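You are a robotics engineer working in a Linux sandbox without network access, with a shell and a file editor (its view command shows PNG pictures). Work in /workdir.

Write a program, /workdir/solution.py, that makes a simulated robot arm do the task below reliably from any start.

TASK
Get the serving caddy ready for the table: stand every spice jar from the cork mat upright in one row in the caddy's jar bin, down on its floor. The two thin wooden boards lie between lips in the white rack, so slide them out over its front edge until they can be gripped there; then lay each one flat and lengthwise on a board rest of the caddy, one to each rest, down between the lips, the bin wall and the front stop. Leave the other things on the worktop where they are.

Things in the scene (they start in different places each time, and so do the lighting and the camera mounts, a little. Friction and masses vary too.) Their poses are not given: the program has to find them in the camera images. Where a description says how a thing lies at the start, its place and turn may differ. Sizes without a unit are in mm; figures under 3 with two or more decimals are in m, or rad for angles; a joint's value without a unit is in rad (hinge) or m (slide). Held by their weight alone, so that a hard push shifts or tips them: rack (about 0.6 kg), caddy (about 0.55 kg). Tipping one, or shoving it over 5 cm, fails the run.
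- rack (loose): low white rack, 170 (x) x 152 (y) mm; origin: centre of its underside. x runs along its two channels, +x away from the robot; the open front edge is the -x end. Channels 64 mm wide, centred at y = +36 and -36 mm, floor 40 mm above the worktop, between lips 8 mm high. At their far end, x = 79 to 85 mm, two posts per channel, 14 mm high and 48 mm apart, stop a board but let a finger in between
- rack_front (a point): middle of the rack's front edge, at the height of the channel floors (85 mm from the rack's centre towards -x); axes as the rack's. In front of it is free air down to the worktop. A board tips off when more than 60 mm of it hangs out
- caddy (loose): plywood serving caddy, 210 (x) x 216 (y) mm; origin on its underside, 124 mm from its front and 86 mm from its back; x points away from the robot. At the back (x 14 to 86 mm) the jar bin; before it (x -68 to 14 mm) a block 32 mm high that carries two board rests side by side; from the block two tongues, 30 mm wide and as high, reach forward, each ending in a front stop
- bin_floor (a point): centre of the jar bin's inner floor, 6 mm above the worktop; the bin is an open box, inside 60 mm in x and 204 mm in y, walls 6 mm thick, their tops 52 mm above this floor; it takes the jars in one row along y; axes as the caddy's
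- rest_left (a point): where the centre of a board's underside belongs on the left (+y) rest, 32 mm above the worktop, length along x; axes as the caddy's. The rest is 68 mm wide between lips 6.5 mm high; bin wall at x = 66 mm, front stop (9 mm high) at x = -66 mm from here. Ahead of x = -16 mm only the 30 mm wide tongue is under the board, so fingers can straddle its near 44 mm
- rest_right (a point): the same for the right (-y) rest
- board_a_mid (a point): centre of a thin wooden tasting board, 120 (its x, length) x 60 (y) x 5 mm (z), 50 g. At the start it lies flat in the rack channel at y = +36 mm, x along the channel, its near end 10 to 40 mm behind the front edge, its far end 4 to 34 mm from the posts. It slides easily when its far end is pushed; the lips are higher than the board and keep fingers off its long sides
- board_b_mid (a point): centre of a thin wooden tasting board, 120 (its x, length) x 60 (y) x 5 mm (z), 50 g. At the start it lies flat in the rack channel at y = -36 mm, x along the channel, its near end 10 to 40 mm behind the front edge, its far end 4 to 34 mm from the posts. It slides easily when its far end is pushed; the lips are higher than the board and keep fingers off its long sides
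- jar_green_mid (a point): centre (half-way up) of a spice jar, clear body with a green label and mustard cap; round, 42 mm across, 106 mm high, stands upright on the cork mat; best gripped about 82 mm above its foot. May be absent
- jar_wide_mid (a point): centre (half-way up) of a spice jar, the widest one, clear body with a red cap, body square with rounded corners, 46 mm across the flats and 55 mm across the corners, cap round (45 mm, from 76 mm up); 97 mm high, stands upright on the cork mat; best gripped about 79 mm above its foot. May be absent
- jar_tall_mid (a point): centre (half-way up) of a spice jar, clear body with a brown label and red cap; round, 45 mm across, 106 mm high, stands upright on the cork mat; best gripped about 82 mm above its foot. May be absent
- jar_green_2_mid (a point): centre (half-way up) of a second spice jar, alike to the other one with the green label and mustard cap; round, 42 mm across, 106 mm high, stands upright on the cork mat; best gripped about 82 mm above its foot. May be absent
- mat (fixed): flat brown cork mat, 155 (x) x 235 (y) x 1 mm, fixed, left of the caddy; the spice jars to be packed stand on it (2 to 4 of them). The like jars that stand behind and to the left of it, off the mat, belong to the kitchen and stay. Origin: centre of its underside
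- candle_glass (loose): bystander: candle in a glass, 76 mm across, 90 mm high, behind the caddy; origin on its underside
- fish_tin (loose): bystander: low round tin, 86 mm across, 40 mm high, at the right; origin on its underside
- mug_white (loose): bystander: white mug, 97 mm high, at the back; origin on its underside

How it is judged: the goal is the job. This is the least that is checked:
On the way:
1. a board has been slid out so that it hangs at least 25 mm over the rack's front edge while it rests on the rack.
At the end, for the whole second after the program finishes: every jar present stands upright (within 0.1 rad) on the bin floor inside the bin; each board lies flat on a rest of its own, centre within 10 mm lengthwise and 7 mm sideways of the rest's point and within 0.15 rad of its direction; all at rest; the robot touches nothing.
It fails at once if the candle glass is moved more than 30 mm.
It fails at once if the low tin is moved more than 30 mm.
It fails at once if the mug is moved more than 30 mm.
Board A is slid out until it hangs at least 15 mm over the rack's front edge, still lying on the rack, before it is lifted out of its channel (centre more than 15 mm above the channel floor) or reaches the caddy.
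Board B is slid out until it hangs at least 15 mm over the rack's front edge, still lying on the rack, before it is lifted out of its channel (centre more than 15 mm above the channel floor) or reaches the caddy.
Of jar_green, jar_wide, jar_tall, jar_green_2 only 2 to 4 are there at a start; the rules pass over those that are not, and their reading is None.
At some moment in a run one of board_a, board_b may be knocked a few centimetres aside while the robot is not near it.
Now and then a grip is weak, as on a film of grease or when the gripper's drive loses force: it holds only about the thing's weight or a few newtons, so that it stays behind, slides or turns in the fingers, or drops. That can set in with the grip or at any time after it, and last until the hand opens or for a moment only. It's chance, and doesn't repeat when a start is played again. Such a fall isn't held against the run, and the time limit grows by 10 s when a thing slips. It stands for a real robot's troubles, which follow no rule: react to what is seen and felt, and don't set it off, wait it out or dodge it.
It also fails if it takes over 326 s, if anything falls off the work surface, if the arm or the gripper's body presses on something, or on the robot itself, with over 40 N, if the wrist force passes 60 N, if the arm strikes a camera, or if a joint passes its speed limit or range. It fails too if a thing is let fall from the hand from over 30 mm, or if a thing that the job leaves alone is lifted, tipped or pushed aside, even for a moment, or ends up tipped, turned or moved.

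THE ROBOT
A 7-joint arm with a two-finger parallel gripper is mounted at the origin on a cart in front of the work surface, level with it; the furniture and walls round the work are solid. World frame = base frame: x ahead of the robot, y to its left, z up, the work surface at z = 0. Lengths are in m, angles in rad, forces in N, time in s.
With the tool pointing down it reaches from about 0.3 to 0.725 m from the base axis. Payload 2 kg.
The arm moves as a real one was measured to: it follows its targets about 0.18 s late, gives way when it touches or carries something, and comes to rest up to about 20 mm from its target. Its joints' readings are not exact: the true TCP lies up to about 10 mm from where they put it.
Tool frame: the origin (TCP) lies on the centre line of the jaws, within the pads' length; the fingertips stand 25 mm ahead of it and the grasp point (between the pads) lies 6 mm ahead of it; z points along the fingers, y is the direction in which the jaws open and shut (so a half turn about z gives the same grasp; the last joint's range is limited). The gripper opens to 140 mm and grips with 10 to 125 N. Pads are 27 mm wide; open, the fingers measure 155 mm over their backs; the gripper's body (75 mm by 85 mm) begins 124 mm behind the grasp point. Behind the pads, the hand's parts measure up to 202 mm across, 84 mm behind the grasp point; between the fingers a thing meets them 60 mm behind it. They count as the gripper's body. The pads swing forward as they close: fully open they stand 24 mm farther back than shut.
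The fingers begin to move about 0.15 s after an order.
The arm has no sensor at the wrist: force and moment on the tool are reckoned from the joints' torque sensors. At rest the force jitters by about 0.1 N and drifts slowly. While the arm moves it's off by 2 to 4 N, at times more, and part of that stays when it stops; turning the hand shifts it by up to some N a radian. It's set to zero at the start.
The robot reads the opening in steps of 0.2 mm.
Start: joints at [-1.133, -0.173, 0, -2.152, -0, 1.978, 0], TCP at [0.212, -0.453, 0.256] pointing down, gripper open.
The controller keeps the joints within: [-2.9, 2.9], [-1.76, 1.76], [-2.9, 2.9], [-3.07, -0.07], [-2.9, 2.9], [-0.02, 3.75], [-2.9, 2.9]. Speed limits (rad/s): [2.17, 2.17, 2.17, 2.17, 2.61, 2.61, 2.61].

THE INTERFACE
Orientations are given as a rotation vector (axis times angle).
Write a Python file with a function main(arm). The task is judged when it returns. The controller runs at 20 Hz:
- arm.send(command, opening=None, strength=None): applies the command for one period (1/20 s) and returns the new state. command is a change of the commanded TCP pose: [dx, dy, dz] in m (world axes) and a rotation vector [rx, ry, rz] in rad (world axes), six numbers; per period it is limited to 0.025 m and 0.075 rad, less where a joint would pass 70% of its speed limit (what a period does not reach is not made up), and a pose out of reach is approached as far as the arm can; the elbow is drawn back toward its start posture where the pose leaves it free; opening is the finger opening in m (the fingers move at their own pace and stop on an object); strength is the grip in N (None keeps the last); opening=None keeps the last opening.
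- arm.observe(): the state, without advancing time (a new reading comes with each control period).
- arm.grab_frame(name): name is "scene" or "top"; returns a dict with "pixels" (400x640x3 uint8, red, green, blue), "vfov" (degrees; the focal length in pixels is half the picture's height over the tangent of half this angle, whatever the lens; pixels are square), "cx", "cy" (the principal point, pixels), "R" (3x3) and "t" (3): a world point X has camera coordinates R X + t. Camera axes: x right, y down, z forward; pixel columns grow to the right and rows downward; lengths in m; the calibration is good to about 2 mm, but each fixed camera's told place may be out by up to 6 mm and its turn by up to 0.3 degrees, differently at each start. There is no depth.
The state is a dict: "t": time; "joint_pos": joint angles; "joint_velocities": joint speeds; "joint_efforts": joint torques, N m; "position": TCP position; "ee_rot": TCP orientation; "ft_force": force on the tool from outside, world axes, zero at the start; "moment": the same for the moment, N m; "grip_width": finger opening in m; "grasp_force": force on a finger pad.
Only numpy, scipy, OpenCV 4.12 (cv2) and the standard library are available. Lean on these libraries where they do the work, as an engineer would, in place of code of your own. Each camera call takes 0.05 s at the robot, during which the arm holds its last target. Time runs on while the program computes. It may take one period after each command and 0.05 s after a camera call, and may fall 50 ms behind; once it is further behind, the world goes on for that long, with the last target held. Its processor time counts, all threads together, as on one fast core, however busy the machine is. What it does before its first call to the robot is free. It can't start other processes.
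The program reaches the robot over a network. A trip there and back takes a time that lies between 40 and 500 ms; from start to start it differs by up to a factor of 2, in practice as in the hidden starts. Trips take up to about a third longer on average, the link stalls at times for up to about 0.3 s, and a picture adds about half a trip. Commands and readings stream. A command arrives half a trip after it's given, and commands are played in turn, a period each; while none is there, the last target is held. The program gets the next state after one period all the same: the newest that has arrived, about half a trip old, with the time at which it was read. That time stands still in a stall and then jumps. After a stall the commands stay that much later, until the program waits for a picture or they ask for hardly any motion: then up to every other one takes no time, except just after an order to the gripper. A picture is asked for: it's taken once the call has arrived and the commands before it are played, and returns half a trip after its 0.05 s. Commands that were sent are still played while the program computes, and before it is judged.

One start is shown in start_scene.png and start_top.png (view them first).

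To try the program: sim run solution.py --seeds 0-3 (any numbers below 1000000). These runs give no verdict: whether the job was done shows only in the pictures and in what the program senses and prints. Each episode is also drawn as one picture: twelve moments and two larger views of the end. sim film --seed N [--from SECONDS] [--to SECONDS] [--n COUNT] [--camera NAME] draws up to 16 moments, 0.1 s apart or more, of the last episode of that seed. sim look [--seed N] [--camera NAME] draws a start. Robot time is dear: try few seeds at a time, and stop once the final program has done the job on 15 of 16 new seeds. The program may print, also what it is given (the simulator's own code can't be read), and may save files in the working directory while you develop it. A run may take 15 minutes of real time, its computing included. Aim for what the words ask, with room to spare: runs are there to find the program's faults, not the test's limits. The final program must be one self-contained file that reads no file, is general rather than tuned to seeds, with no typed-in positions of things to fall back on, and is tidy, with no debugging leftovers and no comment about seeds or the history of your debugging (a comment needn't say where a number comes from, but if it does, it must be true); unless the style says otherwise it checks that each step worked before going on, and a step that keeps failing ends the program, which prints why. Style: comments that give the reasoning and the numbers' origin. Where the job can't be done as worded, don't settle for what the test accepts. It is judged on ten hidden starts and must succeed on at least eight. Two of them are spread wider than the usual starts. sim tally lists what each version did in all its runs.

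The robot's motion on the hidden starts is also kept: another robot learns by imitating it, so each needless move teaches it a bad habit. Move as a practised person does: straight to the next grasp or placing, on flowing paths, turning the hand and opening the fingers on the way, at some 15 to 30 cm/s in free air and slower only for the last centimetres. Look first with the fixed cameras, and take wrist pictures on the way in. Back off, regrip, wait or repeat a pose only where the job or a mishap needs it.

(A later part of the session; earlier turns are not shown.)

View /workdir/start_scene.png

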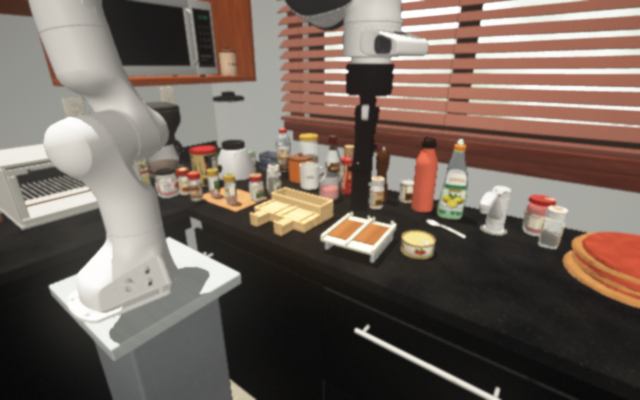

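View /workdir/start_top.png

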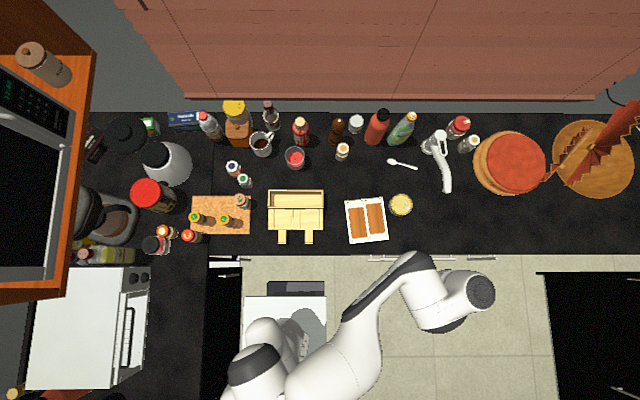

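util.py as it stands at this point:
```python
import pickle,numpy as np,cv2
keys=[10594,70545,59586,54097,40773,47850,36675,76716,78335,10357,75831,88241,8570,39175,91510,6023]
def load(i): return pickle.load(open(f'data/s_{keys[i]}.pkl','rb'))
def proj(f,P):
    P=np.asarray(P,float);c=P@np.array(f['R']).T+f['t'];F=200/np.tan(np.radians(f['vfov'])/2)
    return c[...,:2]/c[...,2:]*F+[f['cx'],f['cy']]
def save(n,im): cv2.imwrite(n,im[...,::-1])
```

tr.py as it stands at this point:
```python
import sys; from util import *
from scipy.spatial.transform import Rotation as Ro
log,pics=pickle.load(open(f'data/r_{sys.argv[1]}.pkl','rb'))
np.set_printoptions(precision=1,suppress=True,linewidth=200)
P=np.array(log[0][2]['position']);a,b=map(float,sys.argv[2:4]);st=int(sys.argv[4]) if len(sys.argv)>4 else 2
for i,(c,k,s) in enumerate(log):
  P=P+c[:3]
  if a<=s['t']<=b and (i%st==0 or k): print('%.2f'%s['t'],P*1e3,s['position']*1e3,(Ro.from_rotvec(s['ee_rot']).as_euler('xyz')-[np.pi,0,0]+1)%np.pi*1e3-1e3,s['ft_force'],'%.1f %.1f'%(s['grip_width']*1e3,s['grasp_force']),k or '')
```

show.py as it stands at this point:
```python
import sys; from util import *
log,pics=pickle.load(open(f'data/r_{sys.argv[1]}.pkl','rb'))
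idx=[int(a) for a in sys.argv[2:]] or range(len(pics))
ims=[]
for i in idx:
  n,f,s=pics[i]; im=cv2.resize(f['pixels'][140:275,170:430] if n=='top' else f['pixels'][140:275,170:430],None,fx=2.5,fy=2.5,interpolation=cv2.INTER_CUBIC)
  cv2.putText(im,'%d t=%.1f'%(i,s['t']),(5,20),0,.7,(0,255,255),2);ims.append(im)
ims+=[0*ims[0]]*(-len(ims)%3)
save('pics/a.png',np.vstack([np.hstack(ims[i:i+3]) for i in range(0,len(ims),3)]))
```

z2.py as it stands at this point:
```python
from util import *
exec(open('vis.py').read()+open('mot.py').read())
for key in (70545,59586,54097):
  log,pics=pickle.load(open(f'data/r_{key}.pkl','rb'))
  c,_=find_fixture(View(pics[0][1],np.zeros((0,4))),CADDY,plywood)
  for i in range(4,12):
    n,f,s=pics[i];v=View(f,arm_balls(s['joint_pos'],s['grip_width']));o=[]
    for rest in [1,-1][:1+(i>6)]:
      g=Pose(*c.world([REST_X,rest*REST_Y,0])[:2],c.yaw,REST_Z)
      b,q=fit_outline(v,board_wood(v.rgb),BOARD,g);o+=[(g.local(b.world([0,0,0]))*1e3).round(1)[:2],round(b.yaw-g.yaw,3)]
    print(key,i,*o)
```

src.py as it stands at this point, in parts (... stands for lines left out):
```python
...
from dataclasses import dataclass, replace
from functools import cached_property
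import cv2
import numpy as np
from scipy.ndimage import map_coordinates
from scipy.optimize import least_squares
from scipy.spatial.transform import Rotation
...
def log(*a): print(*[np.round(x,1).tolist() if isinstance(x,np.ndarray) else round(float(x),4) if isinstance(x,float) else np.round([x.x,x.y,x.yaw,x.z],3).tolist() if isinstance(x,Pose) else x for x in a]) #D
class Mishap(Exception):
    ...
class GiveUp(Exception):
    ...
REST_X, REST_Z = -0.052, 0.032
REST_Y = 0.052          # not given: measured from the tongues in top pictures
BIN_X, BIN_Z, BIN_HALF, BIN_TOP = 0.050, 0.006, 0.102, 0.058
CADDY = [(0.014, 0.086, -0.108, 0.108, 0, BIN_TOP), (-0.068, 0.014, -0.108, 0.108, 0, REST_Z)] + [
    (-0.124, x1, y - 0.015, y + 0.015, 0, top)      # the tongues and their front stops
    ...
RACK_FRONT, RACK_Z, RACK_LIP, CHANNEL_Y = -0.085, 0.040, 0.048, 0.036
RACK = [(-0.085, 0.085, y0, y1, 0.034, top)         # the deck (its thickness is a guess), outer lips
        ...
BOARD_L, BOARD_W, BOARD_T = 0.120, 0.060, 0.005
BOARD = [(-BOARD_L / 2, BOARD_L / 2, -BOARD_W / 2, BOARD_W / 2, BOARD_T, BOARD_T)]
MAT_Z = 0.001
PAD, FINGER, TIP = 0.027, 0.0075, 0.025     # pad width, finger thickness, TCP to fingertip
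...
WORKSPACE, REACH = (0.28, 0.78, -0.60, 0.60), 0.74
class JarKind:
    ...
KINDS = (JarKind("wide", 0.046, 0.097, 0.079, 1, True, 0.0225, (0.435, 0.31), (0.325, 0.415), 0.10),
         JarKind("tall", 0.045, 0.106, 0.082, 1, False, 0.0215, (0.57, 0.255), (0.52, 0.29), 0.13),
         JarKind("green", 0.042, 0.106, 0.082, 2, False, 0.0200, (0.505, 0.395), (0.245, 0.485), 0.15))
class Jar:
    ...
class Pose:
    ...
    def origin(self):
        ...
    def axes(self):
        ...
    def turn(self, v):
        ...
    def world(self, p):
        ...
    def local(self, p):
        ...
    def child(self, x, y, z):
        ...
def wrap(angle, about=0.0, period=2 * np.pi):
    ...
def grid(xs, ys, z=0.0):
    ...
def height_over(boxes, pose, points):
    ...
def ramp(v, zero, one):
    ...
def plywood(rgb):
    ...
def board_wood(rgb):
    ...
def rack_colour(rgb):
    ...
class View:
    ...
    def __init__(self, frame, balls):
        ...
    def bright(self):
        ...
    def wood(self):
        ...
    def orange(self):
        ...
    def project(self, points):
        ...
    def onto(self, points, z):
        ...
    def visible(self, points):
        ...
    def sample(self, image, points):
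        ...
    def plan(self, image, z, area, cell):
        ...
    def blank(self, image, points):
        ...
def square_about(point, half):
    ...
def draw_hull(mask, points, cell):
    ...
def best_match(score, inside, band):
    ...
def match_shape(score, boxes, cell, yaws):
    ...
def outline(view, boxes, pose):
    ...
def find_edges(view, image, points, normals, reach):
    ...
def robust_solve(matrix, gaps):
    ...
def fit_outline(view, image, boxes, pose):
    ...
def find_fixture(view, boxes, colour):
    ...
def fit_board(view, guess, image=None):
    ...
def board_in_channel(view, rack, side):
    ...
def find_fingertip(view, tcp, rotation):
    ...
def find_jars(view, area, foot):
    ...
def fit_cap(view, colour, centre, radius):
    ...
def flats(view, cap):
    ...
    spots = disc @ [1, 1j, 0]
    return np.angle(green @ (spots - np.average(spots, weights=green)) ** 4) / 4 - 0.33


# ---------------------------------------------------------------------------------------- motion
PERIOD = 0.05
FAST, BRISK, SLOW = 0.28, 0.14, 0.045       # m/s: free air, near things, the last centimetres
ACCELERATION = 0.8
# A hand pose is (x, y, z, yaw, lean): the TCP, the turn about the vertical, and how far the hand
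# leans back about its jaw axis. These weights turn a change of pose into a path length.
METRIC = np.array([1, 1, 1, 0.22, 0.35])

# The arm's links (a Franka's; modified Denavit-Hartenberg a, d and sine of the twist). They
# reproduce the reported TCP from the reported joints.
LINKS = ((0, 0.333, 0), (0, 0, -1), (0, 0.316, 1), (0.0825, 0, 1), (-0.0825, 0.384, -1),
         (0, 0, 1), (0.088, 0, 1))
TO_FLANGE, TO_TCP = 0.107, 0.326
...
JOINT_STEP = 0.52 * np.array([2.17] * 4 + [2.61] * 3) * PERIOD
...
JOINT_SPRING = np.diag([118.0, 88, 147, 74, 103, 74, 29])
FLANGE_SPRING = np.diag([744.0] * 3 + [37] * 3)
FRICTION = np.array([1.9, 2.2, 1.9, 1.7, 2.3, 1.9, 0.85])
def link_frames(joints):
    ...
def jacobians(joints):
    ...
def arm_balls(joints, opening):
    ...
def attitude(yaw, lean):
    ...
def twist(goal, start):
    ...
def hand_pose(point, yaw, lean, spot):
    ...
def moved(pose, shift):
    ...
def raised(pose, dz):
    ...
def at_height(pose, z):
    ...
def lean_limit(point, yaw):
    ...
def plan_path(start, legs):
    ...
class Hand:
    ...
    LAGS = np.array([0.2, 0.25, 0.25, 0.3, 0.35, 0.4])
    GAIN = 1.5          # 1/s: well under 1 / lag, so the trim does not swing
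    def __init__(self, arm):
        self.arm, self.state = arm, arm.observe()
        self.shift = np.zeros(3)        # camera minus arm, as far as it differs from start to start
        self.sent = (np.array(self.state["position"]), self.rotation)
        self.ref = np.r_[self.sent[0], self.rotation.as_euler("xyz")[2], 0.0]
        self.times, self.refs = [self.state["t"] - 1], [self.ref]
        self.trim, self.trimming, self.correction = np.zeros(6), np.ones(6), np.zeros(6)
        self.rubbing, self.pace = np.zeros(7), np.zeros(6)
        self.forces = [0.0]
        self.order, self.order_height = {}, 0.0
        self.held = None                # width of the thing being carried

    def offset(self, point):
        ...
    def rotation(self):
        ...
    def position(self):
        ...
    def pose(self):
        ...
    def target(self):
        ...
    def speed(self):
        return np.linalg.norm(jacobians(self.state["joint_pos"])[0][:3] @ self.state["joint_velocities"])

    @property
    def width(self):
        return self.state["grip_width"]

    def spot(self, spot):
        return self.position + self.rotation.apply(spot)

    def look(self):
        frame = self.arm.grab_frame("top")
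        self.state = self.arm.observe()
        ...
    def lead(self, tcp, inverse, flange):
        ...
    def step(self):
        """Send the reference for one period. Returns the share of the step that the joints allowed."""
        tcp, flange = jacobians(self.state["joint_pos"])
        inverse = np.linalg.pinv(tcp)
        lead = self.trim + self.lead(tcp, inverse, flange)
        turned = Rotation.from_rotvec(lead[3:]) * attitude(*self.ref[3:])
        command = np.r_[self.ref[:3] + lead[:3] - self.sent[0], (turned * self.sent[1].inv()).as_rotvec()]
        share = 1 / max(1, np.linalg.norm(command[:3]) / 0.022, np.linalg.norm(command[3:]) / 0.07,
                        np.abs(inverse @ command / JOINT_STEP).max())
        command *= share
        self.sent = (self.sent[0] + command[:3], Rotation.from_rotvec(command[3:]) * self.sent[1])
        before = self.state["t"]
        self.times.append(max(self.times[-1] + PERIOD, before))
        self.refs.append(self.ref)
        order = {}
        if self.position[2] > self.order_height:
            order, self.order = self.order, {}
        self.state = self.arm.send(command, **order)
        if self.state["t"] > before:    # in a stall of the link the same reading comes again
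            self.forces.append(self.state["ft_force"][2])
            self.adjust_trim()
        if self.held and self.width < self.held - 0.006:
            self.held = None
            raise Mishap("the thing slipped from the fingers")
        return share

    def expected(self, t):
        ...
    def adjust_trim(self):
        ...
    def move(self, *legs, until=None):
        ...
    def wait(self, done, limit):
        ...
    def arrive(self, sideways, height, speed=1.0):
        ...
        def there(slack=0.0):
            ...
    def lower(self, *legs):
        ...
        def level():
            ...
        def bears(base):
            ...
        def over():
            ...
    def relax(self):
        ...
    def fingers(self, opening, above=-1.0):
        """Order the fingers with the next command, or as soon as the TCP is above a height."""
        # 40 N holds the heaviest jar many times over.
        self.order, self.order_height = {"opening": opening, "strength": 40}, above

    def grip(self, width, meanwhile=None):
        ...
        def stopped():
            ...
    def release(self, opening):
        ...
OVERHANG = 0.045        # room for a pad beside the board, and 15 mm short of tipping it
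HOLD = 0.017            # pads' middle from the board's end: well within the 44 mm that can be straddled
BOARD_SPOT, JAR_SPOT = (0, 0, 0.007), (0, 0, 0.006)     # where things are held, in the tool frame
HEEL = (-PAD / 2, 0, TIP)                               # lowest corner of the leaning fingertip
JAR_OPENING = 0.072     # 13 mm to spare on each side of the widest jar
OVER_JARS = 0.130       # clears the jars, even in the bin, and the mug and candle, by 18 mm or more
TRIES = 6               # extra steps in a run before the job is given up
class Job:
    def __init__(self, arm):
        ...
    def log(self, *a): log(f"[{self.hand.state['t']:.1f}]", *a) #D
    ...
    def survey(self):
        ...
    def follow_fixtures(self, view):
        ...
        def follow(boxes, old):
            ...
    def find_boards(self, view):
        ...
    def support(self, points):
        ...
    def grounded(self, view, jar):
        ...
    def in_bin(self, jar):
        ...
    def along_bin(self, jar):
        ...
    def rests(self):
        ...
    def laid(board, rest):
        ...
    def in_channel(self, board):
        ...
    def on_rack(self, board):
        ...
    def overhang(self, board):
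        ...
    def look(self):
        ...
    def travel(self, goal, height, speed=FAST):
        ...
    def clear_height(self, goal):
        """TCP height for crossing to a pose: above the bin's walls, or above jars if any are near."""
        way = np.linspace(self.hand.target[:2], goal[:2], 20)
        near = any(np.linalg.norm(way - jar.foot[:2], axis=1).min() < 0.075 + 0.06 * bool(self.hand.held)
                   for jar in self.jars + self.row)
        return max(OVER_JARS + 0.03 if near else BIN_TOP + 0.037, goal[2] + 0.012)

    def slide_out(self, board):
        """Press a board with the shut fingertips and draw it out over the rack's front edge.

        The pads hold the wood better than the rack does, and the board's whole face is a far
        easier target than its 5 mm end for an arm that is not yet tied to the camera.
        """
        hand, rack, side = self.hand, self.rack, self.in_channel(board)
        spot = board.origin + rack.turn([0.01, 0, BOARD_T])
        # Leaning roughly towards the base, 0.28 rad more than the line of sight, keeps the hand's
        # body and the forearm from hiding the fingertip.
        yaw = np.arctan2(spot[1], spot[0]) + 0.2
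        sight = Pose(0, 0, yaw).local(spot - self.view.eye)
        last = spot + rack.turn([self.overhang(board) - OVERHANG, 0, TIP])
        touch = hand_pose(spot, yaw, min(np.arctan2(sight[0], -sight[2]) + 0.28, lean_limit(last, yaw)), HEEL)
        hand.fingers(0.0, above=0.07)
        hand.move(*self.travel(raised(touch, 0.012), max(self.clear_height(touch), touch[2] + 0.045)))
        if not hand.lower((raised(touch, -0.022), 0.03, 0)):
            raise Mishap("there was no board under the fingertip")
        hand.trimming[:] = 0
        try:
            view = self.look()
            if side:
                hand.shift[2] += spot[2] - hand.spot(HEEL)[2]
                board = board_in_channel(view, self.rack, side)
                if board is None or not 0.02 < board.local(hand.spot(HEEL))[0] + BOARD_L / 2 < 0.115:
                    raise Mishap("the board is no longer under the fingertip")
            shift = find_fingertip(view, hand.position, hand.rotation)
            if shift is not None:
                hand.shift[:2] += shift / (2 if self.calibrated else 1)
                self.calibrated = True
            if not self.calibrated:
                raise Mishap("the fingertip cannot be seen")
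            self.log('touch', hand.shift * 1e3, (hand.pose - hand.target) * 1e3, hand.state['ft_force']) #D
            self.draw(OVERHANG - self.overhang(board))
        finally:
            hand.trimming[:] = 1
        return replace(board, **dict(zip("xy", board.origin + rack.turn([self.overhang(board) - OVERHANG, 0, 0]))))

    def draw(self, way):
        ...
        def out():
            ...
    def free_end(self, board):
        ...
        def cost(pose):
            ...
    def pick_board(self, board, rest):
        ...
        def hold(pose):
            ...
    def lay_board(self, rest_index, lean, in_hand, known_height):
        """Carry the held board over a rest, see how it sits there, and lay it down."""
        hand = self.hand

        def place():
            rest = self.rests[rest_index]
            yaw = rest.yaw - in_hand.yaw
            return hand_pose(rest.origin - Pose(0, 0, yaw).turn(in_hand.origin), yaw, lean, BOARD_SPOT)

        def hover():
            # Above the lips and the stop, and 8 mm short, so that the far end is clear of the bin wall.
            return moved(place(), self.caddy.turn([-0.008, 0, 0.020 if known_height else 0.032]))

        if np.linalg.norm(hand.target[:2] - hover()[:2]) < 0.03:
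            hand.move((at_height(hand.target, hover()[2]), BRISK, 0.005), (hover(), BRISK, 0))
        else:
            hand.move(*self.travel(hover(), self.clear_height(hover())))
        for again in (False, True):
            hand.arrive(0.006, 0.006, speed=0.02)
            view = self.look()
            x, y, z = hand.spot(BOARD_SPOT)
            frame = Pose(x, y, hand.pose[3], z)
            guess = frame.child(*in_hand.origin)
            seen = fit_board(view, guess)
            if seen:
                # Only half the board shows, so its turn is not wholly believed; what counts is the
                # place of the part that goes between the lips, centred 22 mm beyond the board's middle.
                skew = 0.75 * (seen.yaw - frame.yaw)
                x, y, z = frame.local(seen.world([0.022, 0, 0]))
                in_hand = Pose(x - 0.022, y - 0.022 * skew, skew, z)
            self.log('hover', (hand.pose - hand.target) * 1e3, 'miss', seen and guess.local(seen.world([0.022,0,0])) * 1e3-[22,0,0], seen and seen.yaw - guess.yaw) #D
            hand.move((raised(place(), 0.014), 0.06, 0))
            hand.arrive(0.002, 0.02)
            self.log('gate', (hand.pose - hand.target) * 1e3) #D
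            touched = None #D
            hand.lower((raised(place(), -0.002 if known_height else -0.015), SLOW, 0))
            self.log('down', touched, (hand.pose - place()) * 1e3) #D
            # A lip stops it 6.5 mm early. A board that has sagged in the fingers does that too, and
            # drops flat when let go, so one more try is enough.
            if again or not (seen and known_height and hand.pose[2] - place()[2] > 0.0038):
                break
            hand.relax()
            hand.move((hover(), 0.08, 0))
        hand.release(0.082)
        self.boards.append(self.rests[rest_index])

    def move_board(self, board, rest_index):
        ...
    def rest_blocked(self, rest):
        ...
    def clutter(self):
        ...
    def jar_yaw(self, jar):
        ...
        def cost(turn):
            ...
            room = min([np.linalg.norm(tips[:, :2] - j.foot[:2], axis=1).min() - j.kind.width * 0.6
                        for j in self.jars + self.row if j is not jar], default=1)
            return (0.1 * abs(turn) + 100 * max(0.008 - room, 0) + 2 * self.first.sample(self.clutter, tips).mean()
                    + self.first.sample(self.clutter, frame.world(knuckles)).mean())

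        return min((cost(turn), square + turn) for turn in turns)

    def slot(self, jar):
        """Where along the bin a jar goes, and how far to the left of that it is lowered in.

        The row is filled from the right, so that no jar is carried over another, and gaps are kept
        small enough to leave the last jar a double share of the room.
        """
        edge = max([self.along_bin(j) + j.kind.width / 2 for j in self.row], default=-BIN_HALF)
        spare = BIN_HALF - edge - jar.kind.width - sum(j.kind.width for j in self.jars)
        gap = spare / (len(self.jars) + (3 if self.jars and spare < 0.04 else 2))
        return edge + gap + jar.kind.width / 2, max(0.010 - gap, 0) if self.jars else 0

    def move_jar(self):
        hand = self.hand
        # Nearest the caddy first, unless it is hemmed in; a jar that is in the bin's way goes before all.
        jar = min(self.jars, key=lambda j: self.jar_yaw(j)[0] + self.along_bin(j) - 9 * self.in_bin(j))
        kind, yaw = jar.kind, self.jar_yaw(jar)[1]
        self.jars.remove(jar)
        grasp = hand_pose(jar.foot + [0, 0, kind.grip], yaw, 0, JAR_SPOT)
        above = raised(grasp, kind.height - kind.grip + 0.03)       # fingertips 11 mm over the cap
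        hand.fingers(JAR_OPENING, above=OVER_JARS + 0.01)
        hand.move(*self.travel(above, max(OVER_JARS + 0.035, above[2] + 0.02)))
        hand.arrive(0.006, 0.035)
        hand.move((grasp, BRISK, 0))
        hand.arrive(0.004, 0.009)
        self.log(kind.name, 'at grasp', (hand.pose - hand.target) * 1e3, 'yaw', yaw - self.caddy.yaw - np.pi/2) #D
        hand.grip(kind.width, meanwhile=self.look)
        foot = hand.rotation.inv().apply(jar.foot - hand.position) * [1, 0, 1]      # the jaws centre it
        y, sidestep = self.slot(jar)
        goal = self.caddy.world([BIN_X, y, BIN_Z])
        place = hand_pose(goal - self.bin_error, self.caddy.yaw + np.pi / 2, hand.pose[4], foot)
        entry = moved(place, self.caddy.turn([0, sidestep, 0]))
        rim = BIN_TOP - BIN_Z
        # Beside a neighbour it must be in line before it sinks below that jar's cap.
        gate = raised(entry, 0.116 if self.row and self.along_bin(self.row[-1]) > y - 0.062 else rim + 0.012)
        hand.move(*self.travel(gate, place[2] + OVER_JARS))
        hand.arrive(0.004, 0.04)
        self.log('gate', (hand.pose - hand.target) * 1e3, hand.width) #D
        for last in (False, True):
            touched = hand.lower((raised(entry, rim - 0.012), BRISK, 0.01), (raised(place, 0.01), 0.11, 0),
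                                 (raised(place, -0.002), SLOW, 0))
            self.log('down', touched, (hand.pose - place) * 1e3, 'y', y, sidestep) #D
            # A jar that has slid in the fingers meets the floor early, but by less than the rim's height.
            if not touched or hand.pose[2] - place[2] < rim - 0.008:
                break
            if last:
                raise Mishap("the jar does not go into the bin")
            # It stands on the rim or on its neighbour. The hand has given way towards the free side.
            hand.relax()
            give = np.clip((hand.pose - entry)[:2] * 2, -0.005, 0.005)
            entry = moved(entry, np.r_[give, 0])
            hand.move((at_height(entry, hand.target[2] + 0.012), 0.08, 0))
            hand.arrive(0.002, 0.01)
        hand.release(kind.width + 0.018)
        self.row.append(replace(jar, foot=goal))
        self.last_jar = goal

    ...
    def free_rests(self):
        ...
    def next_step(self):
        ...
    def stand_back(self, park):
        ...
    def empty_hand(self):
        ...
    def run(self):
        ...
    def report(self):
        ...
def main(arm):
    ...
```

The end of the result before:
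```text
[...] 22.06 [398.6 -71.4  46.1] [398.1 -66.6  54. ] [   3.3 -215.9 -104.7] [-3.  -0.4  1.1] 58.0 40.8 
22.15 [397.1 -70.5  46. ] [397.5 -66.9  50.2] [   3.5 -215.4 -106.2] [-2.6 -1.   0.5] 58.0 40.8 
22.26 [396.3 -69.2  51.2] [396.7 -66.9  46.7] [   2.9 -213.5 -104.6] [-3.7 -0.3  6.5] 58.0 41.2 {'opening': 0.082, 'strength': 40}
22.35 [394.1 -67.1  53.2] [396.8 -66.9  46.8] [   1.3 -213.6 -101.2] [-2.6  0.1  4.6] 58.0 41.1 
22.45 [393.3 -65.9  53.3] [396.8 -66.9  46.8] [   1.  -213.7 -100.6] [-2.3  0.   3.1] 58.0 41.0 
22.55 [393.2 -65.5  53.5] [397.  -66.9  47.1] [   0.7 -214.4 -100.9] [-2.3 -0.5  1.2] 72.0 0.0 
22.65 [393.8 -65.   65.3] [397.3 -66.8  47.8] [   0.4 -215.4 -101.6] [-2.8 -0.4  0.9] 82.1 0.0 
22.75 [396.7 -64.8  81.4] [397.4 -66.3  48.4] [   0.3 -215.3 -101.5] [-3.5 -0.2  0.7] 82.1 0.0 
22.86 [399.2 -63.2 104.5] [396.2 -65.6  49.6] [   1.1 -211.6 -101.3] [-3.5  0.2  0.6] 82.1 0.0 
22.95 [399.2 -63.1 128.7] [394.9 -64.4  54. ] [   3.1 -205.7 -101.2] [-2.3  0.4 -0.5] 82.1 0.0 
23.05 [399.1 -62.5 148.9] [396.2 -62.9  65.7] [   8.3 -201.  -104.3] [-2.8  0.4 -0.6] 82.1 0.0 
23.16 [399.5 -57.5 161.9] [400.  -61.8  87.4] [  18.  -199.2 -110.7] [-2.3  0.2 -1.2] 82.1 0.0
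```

```bash
cd /workdir; cat > z7.py <<'E'
from util import *
import sys,re
exec(open('src.py').read());R=[]
txt=open(sys.argv[1]).read()
for blk in txt.split('seed ')[1:]:
  m=re.search(r'KEY (\d+)',blk)
  if not m:continue
  key=m[1];lg,pics=pickle.load(open(f'data/r_{key}.pkl','rb'))
  H=re.findall(r'hover (.*)',blk);Dn=re.findall(r'down None (.*)',blk)
  if len(H)!=2 or 's: ' in blk.replace('(mm): ','').replace('limit): ',''):continue
  V=[View(f,arm_balls(s['joint_pos'],s['grip_width'])+[-.008,.003,0,0]) for n,f,s in pics]
  c=find_fixture(V[0],CADDY,plywood)
  for k,(side,i) in enumerate(((1,4),(-1,7))):
    g=c.child(REST_X,side*REST_Y,REST_Z);e,q2=fit_outline(V[i],V[i].orange,BOARD,g);p=g.local(e.world([.022,0,0]))[:2]*1e3-[22,0]
    log(key,side,p,round(e.yaw-g.yaw,3),'|',H[k],'|',Dn[k]);R.append([*p,e.yaw-g.yaw])
print(np.mean(R,0).round(3),np.std(R,0).round(3))
E
python3 z7.py o2.txt
```

```text
75831 1 [4.4, -3.1] -0.004 | [1.8, 1.0, -1.6, 0.4, -0.4] miss [-0.1, -0.9, 0.0] -0.0017 | [1.2, 0.3, 1.8, -1.0, 3.2]
75831 -1 [3.1, -1.1] -0.014 | [-2.3, 0.2, -1.3, -1.1, -6.3] miss [-1.6, -1.8, 0.0] -0.0033 | [0.4, 0.8, 1.1, -2.1, 1.7]
88241 1 [0.9, -2.9] -0.001 | [-2.6, 0.1, -2.0, -2.1, -7.3] miss [-0.5, 0.2, 0.0] -0.0209 | [-0.2, -2.6, 1.8, -0.1, -0.7]
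88241 -1 [3.7, 1.8] -0.0 | [-4.4, -1.4, 0.2, -5.6, -8.2] miss [-0.3, -1.3, 0.0] -0.0048 | [1.0, -0.0, 1.7, 0.0, 0.4]
8570 1 [1.8, 0.4] 0.011 | [1.2, 1.5, -0.7, -7.2, -3.6] miss [1.1, 0.2, 0.0] 0.0144 | [-0.3, -0.8, 1.0, -1.0, -1.2]
8570 -1 [1.0, -0.4] 0.012 | [-2.6, 0.7, -1.2, -1.9, -6.7] miss [1.9, 0.5, 0.0] 0.023 | [0.6, -0.5, 1.7, 1.5, -0.3]
91510 1 [5.2, -1.1] -0.01 | [3.3, 4.0, -0.7, -7.2, 0.7] miss [-2.6, 1.2, 0.0] 0.0209 | [1.8, -0.7, 3.6, -4.7, 7.0]
91510 -1 [1.6, 0.4] 0.005 | [2.6, -0.1, -0.4, -2.2, -0.3] miss [1.3, 1.8, 0.0] 0.0304 | [0.7, 0.1, 1.2, -2.9, 1.3]
6023 1 [3.6, -1.5] 0.048 | [2.3, 0.7, -1.0, -1.0, -4.0] miss [0.8, 3.3, 0.0] 0.0166 | [1.4, -1.4, 1.7, -2.0, 2.9]
6023 -1 [1.6, -1.0] -0.003 | [-2.1, 1.4, -1.4, -3.9, -6.9] miss [0.3, 1.5, 0.0] 0.0463 | [0.9, -0.4, 1.9, -5.4, 1.3]
[ 2.683 -0.85   0.004] [1.432 1.42  0.017]
```

```bash
cd /workdir; cat > ed.py <<'E'
class Ed:
    def __enter__(s): s.s=open('src.py').read(); return s
    def __call__(s,a,b):
        assert s.s.count(a)==1,(s.s.count(a),a)
        s.s=s.s.replace(a,b)
    def span(s,a,b,c):
        i=s.s.index(a);j=s.s.index(b,i);s.s=s.s[:i]+c+s.s[j:]
    def __exit__(s,t,*a):
        if t is None: open('src.py','w').write(s.s)
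E
python3 - <<'E'
from ed import *
with Ed() as r:
    r('''            rest = self.rests[rest_index]
''','''            # Pressing it down tips the leaning hand forward: in practice by about 3 mm at the board.
            rest = self.rests[rest_index].child(-0.003, 0, 0)
''')
    r('''and 8 mm short, so that''','''and a little short, so that''')
    r("self.caddy.turn([-0.008, 0, 0.020","self.caddy.turn([-0.005, 0, 0.020")
    r("-0.002 if known_height","-0.001 if known_height")
    r("> 0.0038):","> 0.0045):")
    r('''        self.forces = [0.0]
''','''        self.forces, self.squeezes = [0.0], [0.0]
''')
    r('''            self.adjust_trim()
''','''            self.squeezes.append(self.state["grasp_force"])
            self.adjust_trim()
''')
    r('''    def spot(self''','''    @property
    def weak(self):
        """Whether the grip has lost much of its force; a sound one stays within a few N of its order."""
        return max(self.squeezes[-2:]) < 0.6 * STRENGTH

    def spot(self''')
    r('''        # 40 N holds the heaviest jar many times over.
''','')
    r('"strength": 40','"strength": STRENGTH')
    r('''ACCELERATION = 0.8
''','''ACCELERATION = 0.8
STRENGTH = 40           # N: keeps a board level although it is held by one end
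''')
    r('''    def slide_out(self''','''    def carry(self, legs, free_floor=None):
        """Carry the thing just gripped along the legs, but set it down at once if the grip goes weak.

        It goes back to where it came from if that is close, or straight down if free_floor(point)
        says so. Anywhere else the goal is the nearest safe place, and it carries on.
        """
        hand, start = self.hand, self.hand.pose

        def refuge():
            if np.linalg.norm(hand.target[:2] - start[:2]) < 0.04:
                return start
            return at_height(hand.target, start[2]) if free_floor and free_floor(hand.target) else None

        if hand.move(*legs, until=lambda: hand.weak and refuge() is not None):
            down = refuge()
            hand.move((at_height(down, hand.target[2] - 0.001), BRISK, 0))
            hand.lower((raised(down, 0.008), BRISK, 0), (raised(down, -0.002), SLOW, 0))
            hand.release(hand.width + 0.025)
            raise Mishap("the grip went weak")

    def slide_out(self''')
    r('''            hand.move(*self.travel(hover(), self.clear_height(hover())))''','''            self.carry(self.travel(hover(), self.clear_height(hover())))''')
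    r('''        hand.move(*self.travel(gate, place[2] + OVER_JARS))''','''        self.carry(self.travel(gate, place[2] + OVER_JARS), self.free_floor)''')
    r('''    def slot(self''','''    def free_floor(self, pose):
        """Whether a jar can be stood on the worktop below a hand pose, with room for the fingers."""
        around = grid(*[np.linspace(-0.05, 0.05, 7)] * 2) + [*pose[:2], 0]
        return not (self.support(around) or self.first.sample(self.clutter, around).max() > 0.5
                    or any(np.linalg.norm(jar.foot[:2] - pose[:2]) < 0.085 for jar in self.jars))

    def slot(self''')
E
cat > rec.py <<'E'


_main = main
def main(arm):
    import pickle, json
    F=json.load(open('fault.json'))
    class Rec:
        def __init__(s): s.log=[]; s.pics=[]; s.n=0; s.f=None; s.t0=None; s.mode=None; s.zero=0; s.shut=False
        def observe(s): return arm.observe()
        def send(s,c,**k):
            st=arm.observe()
            if k: s.mode=None; s.t0=None; s.shut=k['opening']==0
            if s.shut and st['grasp_force']>30 and st['grip_width']>.03:
                s.shut=False; s.n+=1
                for f in s.f:
                    if f[0]==s.n: s.t0=st['t']+f[1]; s.gap=f[2]
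            if s.t0 and st['t']>s.t0:
                k={'opening':st['grip_width']+s.gap}; s.t0=None; s.mode=1; s.zero=0; print('s: FAULT',st['t'])
            elif s.mode:
                s.zero=s.zero+1 if st['grasp_force']<.05 else 0
                if s.zero>3: k={'opening':0}; s.mode=None
            st=arm.send(c,**k); s.log.append((c,k,st)); return st
        def grab_frame(s,n):
            f=arm.grab_frame(n); s.pics.append((n,f,arm.observe()))
            if s.f is None: s.k=int(abs(f['t'][0])*1e7)%100000; s.f=F.get(str(s.k),[])
            return f
    r=Rec()
    try: _main(r)
    finally:
        pickle.dump((r.log,r.pics),open(f'data/r_{r.k}.pkl','wb')); print('KEY',r.k)
E
echo '{"76716":[[1,0.0,0.0021],[4,1.0,0.0023]],"78335":[[1,1.3,0.01]],"88241":[[2,1.0,0.0021]]}' > fault.json
cat src.py rec.py > dev.py; (sim run dev.py --seeds 7-8; sim run dev.py --seeds 11) > o3.txt; grep -vE "tip contrast|drawn|gate|at grasp" o3.txt | cut -c1-260
```

```text
seed 7: ran (54.27 s, 0.4 s of it while the program computed)
  peaks (forces smoothed over 0.04 s; joint_speed as a share of its limit): {'wrist_N': 9.98, 'joint_speed': 0.53}
  printed:
    [0.2] survey [0.502, -0.094, 0.133, 0.0] [0.499, -0.359, -0.109, 0.0] [0.511, -0.324, -0.112, 0.04] [0.488, -0.394, -0.11, 0.04] [('tall', [0.362, 0.233, 0.001]), ('green', [0.456, 0.191, 0.001])] 0
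    [3.3] touch [6.0, 3.0, -0.2] [4.7, -1.6, 6.2, 3.4, 10.0] [-3.1, 3.2, 3.5]
    [6.3] overhang 0.0444 [0.498, -0.361, -0.093, 0.0] [3.3, -1.5, 2.3, -10.8, 2.6]
    s: FAULT 7.6167
    [7.7] gripped 0.0582 39.8756 [-1.0, 1.2, -2.1, 1.2, -6.2]
    8.8 s: the grip went weak
    [11.1] survey [0.502, -0.094, 0.133, 0.0] [0.498, -0.361, -0.093, 0.0] [0.435, -0.32, -0.076, 0.04] [0.487, -0.396, -0.094, 0.04] [('tall', [0.362, 0.233, 0.001]), ('green', [0.456, 0.191, 0.001])] 0
    [12.9] overhang 0.0429 [0.498, -0.361, -0.093, 0.0] [-5.5, 5.9, 0.8, -0.0, -3.5]
    [14.2] gripped 0.058 40.4037 [-1.4, -2.1, 1.0, -1.7, -2.8]
    [16.6] hover [-2.6, -1.7, 0.5, -5.4, -5.9] miss [0.5, -0.8, 0.0] 0.0245
    [17.7] down None [0.5, 1.5, 1.8, -1.5, 0.0]
    [21.5] touch [6.0, 3.0, -0.3] [3.8, -2.9, 12.2, -1.0, 16.0] [-3.5, 2.1, 6.2]
    [24.2] overhang 0.0481 [0.498, -0.363, -0.063, 0.0] [3.7, -0.9, 6.5, -15.9, 5.4]
    [25.6] gripped 0.058 40.8874 [-2.2, 0.5, -0.3, 1.4, -5.6]
    [27.8] hover [-3.8, -0.3, -0.6, -2.0, -9.8] miss [-0.5, 0.0, 0.0] 0.0397
    [28.9] down None [-0.1, 0.1, 1.8, -3.2, 0.2]
    [33.5] gripped 0.0397 39.9016 [1.7, 0.9, 1.0, 3.2, 1.7]
    s: FAULT 34.4833
    35.4 s: the thing slipped from the fingers
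    [37.8] survey [0.502, -0.094, 0.133, 0.0] [0.498, -0.363, -0.063, 0.0] [0.437, -0.053, 0.099, 0.032] [0.455, -0.153, 0.133, 0.032] [('tall', [0.362, 0.233, 0.001])] 0
    [40.4] gripped 0.043 39.6145 [1.9, 0.8, 0.0, -1.9, 0.6]
    41.9 s: the grip went weak
    [44.1] survey [0.502, -0.094, 0.133, 0.0] [0.498, -0.363, -0.063, 0.0] [0.437, -0.053, 0.098, 0.032] [0.455, -0.153, 0.132, 0.032] [('tall', [0.36, 0.235, 0.001])] 0
    [46.7] gripped 0.043 39.6258 [1.9, 0.9, 0.2, 4.2, -0.5]
    [50.5] down True [0.4, 1.3, 2.4, 1.4, 5.3] y -0.0 0
    [52.8] survey [0.502, -0.094, 0.133, 0.0] [0.498, -0.363, -0.063, 0.0] [0.437, -0.053, 0.099, 0.032] [0.455, -0.153, 0.136, 0.032] [] 1
    Stopped: a jar is missing from the bin and cannot be seen standing
    KEY 76716
seed 8: ran (52.54 s, 0.42 s of it while the program computed)
  peaks (forces smoothed over 0.04 s; joint_speed as a share of its limit): {'wrist_N': 13.42, 'joint_speed': 0.5}
  printed:
    [0.2] survey [0.507, -0.051, -0.055, 0.0] [0.578, -0.335, 0.113, 0.0] [0.562, -0.301, 0.118, 0.04] [0.574, -0.372, 0.112, 0.04] [('green', [0.333, 0.308, 0.001]), ('green', [0.477, 0.193, 0.001])] 0
    [3.7] touch [1.0, 0.0, -0.3] [4.8, -0.6, 7.8, 5.8, 11.1] [1.7, 1.4, 4.6]
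    [6.5] overhang 0.0415 [0.576, -0.34, 0.147, 0.0] [5.3, -2.2, 3.6, -9.2, 4.1]
    [8.0] gripped 0.0582 40.2103 [-0.4, 1.3, -1.9, 2.1, -3.7]
    s: FAULT 9.275
    10.2 s: the thing slipped from the fingers
    [12.6] survey [0.507, -0.051, -0.055, 0.0] [0.576, -0.34, 0.147, 0.0] [0.573, -0.377, 0.149, 0.04] [0.447, -0.049, -0.563, 0.032] [('green', [0.477, 0.193, 0.001])] 0
    [16.4] gripped 0.0607 39.1356 [6.9, 5.1, 1.9, -1.2, 1.9]
    [18.0] hover [-2.4, -1.4, 0.3, 2.8, -7.9] miss [6.5, -12.2, 0.0] -0.1782
    [20.0] down None [3.3, 1.5, -7.1, 4.4, 15.4]
    [24.0] touch [1.5, 0.0, -0.9] [4.8, -3.3, 14.1, -4.1, 19.2] [0.2, 1.2, 7.2]
    [26.9] overhang 0.0471 [0.576, -0.34, 0.147, 0.0] [2.1, 0.8, 4.6, -15.6, 3.9]
    [28.2] gripped 0.058 40.7816 [-1.0, 0.1, -0.3, 1.7, -6.5]
    [30.7] hover [-3.9, 0.1, 1.9, -4.9, -3.6] miss [0.7, -0.7, 0.0] 0.0134
    [32.0] down None [0.3, 0.5, 1.9, -3.4, 2.0]
    [36.6] gripped 0.0397 39.5175 [2.0, 1.3, 0.6, 5.0, 1.2]
    [39.8] down False [0.2, 0.0, 1.5, 3.0, 0.7] y -0.0 0
    [42.3] survey [0.512, -0.06, -0.017, 0.0] [0.576, -0.341, 0.157, 0.0] [0.463, -0.004, -0.023, 0.032] [0.456, -0.109, 0.001, 0.032] [('green', [0.332, 0.308, 0.001])] 1
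    [44.9] gripped 0.0397 39.7066 [0.0, 0.7, 0.6, -0.4, 1.8]
    [48.8] down True [0.8, 0.3, 2.1, -0.4, 2.8] y 0.0609 0
    [51.1] survey [0.512, -0.06, -0.017, 0.0] [0.576, -0.341, 0.157, 0.0] [0.463, -0.004, -0.023, 0.032] [0.456, -0.109, 0.002, 0.032] [] 2
    Done. Boards from their rests' points (mm): [[1.8, 3.1], [-2.7, 2.4]] Jars from the bin's middle (mm): [[1.0, -1.0], [1.0, 62.0]]
    KEY 78335
2 run
seed 11: ran (46.63 s, 0.17 s of it while the program computed)
  peaks (forces smoothed over 0.04 s; joint_speed as a share of its limit): {'wrist_N': 11.41, 'joint_speed': 0.59}
  printed:
    [0.2] survey [0.488, -0.105, -0.15, 0.0] [0.487, -0.371, -0.187, 0.0] [0.505, -0.338, -0.189, 0.04] [0.479, -0.407, -0.189, 0.04] [('tall', [0.511, 0.355, 0.001]), ('green', [0.464, 0.155, 0.001])] 0
    [3.4] touch [-5.0, 0.0, -0.1] [4.8, -2.2, 7.6, 2.6, 11.2] [-2.3, 2.1, 5.3]
    [6.4] overhang 0.0446 [0.484, -0.374, -0.159, 0.0] [2.4, -2.9, 1.8, -8.4, 13.3]
    [7.9] gripped 0.058 40.7317 [1.0, 0.3, -0.7, -0.2, -5.2]
    [10.4] hover [-2.6, 0.1, -2.0, -2.1, -7.3] miss [-0.5, 0.2, 0.0] -0.0209
    [11.8] down None [-0.4, -2.4, 2.1, -0.0, -1.4]
    [15.8] touch [-5.5, 0.0, -0.3] [5.1, -2.2, 13.7, 0.6, 17.4] [-0.9, 2.3, 6.9]
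    [18.6] overhang 0.0466 [0.484, -0.374, -0.159, 0.0] [3.7, -0.4, 7.2, -16.9, 7.3]
    [20.0] gripped 0.058 41.2553 [-0.9, 0.7, -0.1, 2.1, -5.5]
    s: FAULT 20.9833
    [22.3] hover [-4.2, -1.6, 0.8, -5.6, -7.6] miss [-6.0, 0.1, 0.0] 0.0055
    [23.6] down None [5.4, -1.8, 11.1, 0.4, 14.8]
    [24.6] hover [-3.9, 1.2, -1.2, 1.0, -10.9] miss [-9.5, 1.3, 0.0] 0.0131
    [25.9] down None [0.0, 0.0, 14.9, -4.3, 2.4]
    [30.4] gripped 0.0397 39.5144 [1.7, 0.9, -0.9, 7.1, 0.8]
    [33.7] down False [-0.3, 0.3, 2.0, 2.9, 1.1] y -0.042 0
    [38.2] jar error [1.0, -0.6, 0.0]
    [38.4] gripped 0.043 39.4147 [2.5, 1.2, 0.3, -3.1, -0.2]
    [42.6] down False [-0.0, 0.6, 0.6, 3.0, 2.0] y 0.0403 0
    [45.2] survey [0.49, -0.105, -0.138, 0.0] [0.484, -0.374, -0.159, 0.0] [0.442, -0.049, -0.143, 0.032] [0.435, -0.148, -0.142, 0.032] [] 2
    Done. Boards from their rests' points (mm): [[-3.3, -2.5], [4.0, 2.1]] Jars from the bin's middle (mm): [[1.0, -42.0], [2.0, 44.0]]
    KEY 88241
1 run
```

```bash
cd /workdir; python3 tr.py 76716 40.2 42.2 2;python3 tr.py 76716 34.2 35.6 2; python3 show.py 76716 9 10 -1; cp pics/a.png pics/b.png; python3 show.py 78335 3 4 5;  python3 -c "
import cv2,numpy as np;cv2.imwrite('pics/a.png',np.vstack([cv2.imread(f'pics/{c}.png') for c in 'ba']))"
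```

View /workdir/pics/a.png

```text
40.27 [368.8 236.3  92.8] [365.6 235.3  94.1] [  1.5   1.2 915.5] [-3.1  0.6  0.8] 45.5 0.0 
40.38 [368.8 236.3  92.8] [366.  235.8  94.3] [  0.9  -0.5 916.1] [-3.7  0.   1.9] 43.0 39.9 
40.48 [367.1 236.5 102.2] [366.  235.8  94.4] [  0.5  -0.6 916.2] [-3.6  0.1  0. ] 43.0 39.8 
40.58 [362.9 237.9 121.1] [365.8 235.7  94.2] [  0.7  -0.1 915.4] [-3.9 -0.   0.1] 44.2 7.7 
40.67 [370.4 240.6 112.2] [365.8 235.7  94.3] [  0.7  -0.3 915.3] [-3.6 -0.2 -1.1] 44.2 5.9 
40.77 [370.7 237.8 106.8] [365.8 236.   96.4] [  2.   -0.4 914.8] [-3.3 -0.9 -2.7] 44.2 5.5 
40.88 [369.9 236.7  96.6] [366.3 236.1 104.6] [  3.5   2.3 914.2] [-4.9 -1.1  0.8] 42.8 43.4 
40.98 [369.  235.9 105.4] [369.2 238.2 108.9] [ -0.1  -6.9 914.9] [-3.2  0.3  0.1] 42.8 43.5 
41.08 [369.6 236.4  93.7] [368.1 237.7 106.6] [ -0.3  -4.5 914.8] [-4.2 -0.6 -0.4] 42.8 43.5 
41.17 [369.4 236.2  91.5] [366.  236.  102.2] [  0.5   1.2 914.7] [-4.3 -0.7 -2.2] 42.8 43.5 
41.27 [369.4 236.2  93.4] [364.8 234.8 100.6] [  0.9   4.  914.6] [-3.6 -0.3  0.5] 42.8 43.5 
41.38 [369.7 236.5  91.5] [365.2 234.8  97.4] [ -1.2   1.2 914.5] [-4.3  0.3  0.2] 42.8 43.5 
41.48 [370.4 237.2  91.5] [365.7 235.5  96.5] [ -2.2  -1.1 914.9] [-3.7  0.   2.7] 42.8 43.8 
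41.58 [370.7 237.5  92.2] [365.7 235.5  96.5] [ -2.4  -1.  914.9] [-4.6  0.   3.2] 42.8 43.8 
41.67 [370.9 237.7  97. ] [365.7 235.5  96.4] [ -2.4  -1.  915. ] [-4.8 -0.   3.7] 42.8 43.8 {'opening': 0.067816, 'strength': 40}
41.77 [371.1 237.9  97.7] [365.7 235.5  96.5] [ -2.2  -1.2 915.3] [-4.7 -0.1  3.4] 42.8 43.8 
41.88 [371.1 238.   98.4] [365.7 235.5  96.4] [ -1.8  -1.2 915.4] [-4.6 -0.2  2.3] 42.8 43.8 
41.98 [370.4 237.6  98.6] [365.7 235.5  96.5] [ -1.2  -1.6 915.3] [-3.9 -0.   0.3] 58.9 0.0 
42.08 [369.6 237.2  98.9] [366.  235.8  96.7] [ -0.8  -2.4 915.3] [-4.2 -0.5  0.1] 67.8 0.0 
42.17 [368.8 236.8  99.1] [366.5 236.2  97.1] [ -0.7  -3.5 915.5] [-4.  -0.4  0.1] 67.8 0.0 
34.23 [463.4 174.3 229.2] [463.5 190.6 160.6] [   8.3    7.9 1703.3] [-4.  -1.9 -1.4] 39.7 39.9 
34.33 [469.1 150.  232. ] [464.1 190.4 187.2] [   3.7    8.1 1703. ] [-4.7 -0.2 -0.4] 39.7 39.9 
34.43 [477.2 122.3 234.5] [465.2 186.2 209. ] [  -2.3    8.  1704.1] [-3.7  0.6 -0.2] 39.7 39.9 
34.53 [485.9  98.8 235.5] [467.9 174.4 222.9] [  -5.7    6.8 1704.3] [-4.9 -1.   0.8] 39.7 39.9 {'opening': 0.041994000000000004}
34.63 [495.1  73.1 235.3] [473.2 155.7 228.7] [  -8.8    2.  1704.4] [-5.3 -0.1 -0.2] 39.7 39.9 
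34.73 [503.9  46.8 234.9] [480.7 131.6 230. ] [ -10.9    1.1 1704.1] [-4.6 -0.9 -1.3] 39.7 39.9 
34.83 [517.1  21.7 234.1] [487.2 105.1 230.2] [ -11.1    1.2 1703. ] [-5.  -1.8 -0.6] 41.9 0.1 
34.93 [525.7  -5.3 234.4] [492.8  78.  230.8] [ -12.3    0.4 1702.1] [-4.3 -2.  -1. ] 41.9 0.0 
35.03 [531.3 -32.7 234.9] [499.5  51.6 232.1] [ -15.4   -1.1 1701.9] [-4.5 -1.9  0.1] 41.9 0.0 
35.08 [533.7 -46.4 235.2] [504.1  39.  232.8] [ -17.6   -1.7 1702. ] [-5.4 -2.1 -0.1] 41.9 0.0 {'opening': 0}
35.13 [537.2 -59.8 235.3] [509.4  26.4 233.4] [ -19.6   -2.  1702.2] [-4.1 -1.1  0.7] 41.9 0.0 
35.23 [545.2 -86.7 235.2] [519.7   0.7 233.4] [ -21.2   -1.5 1702.4] [-4.3 -0.7 -0.2] 41.9 0.0 
35.33 [ 552.1 -109.4  235.1] [527.3 -25.8 232.6] [ -15.4   -0.8 1702.7] [-3.7 -0.8  0.6] 37.9 0.0 
35.43 [ 551.6 -111.1  238. ] [534.4 -53.1 232.2] [ -10.8    0.9 1703. ] [-4.  -1.5 -0.5] 13.4 0.0 
35.53 [ 551.8 -109.6  236.7] [541.6 -80.7 232.3] [  -8.6    4.4 1703.5] [-3.4 -1.8  0.7] 0.0 0.0
```

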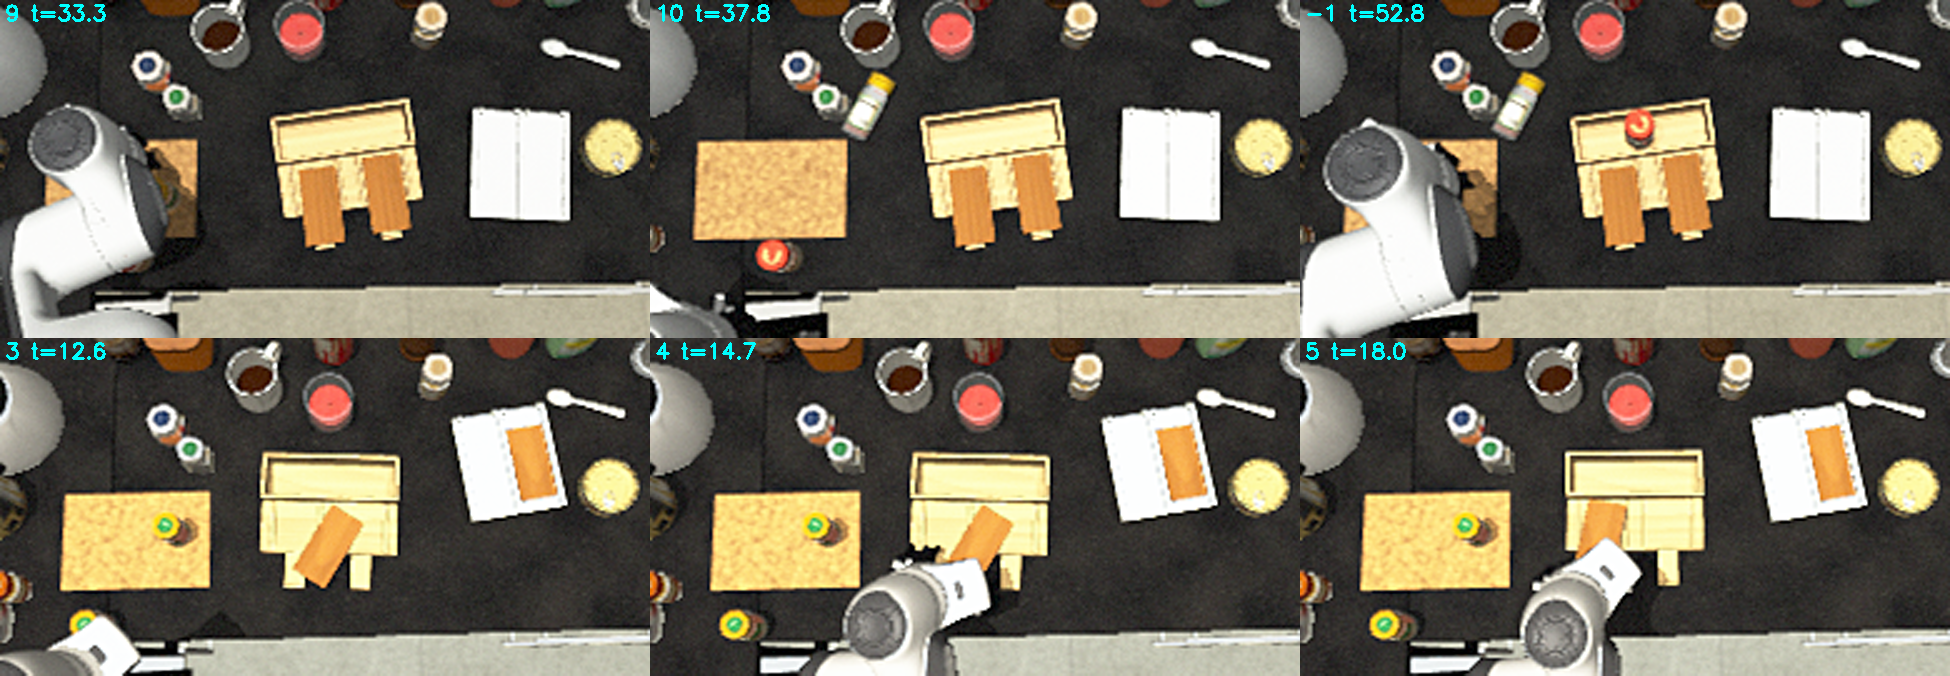

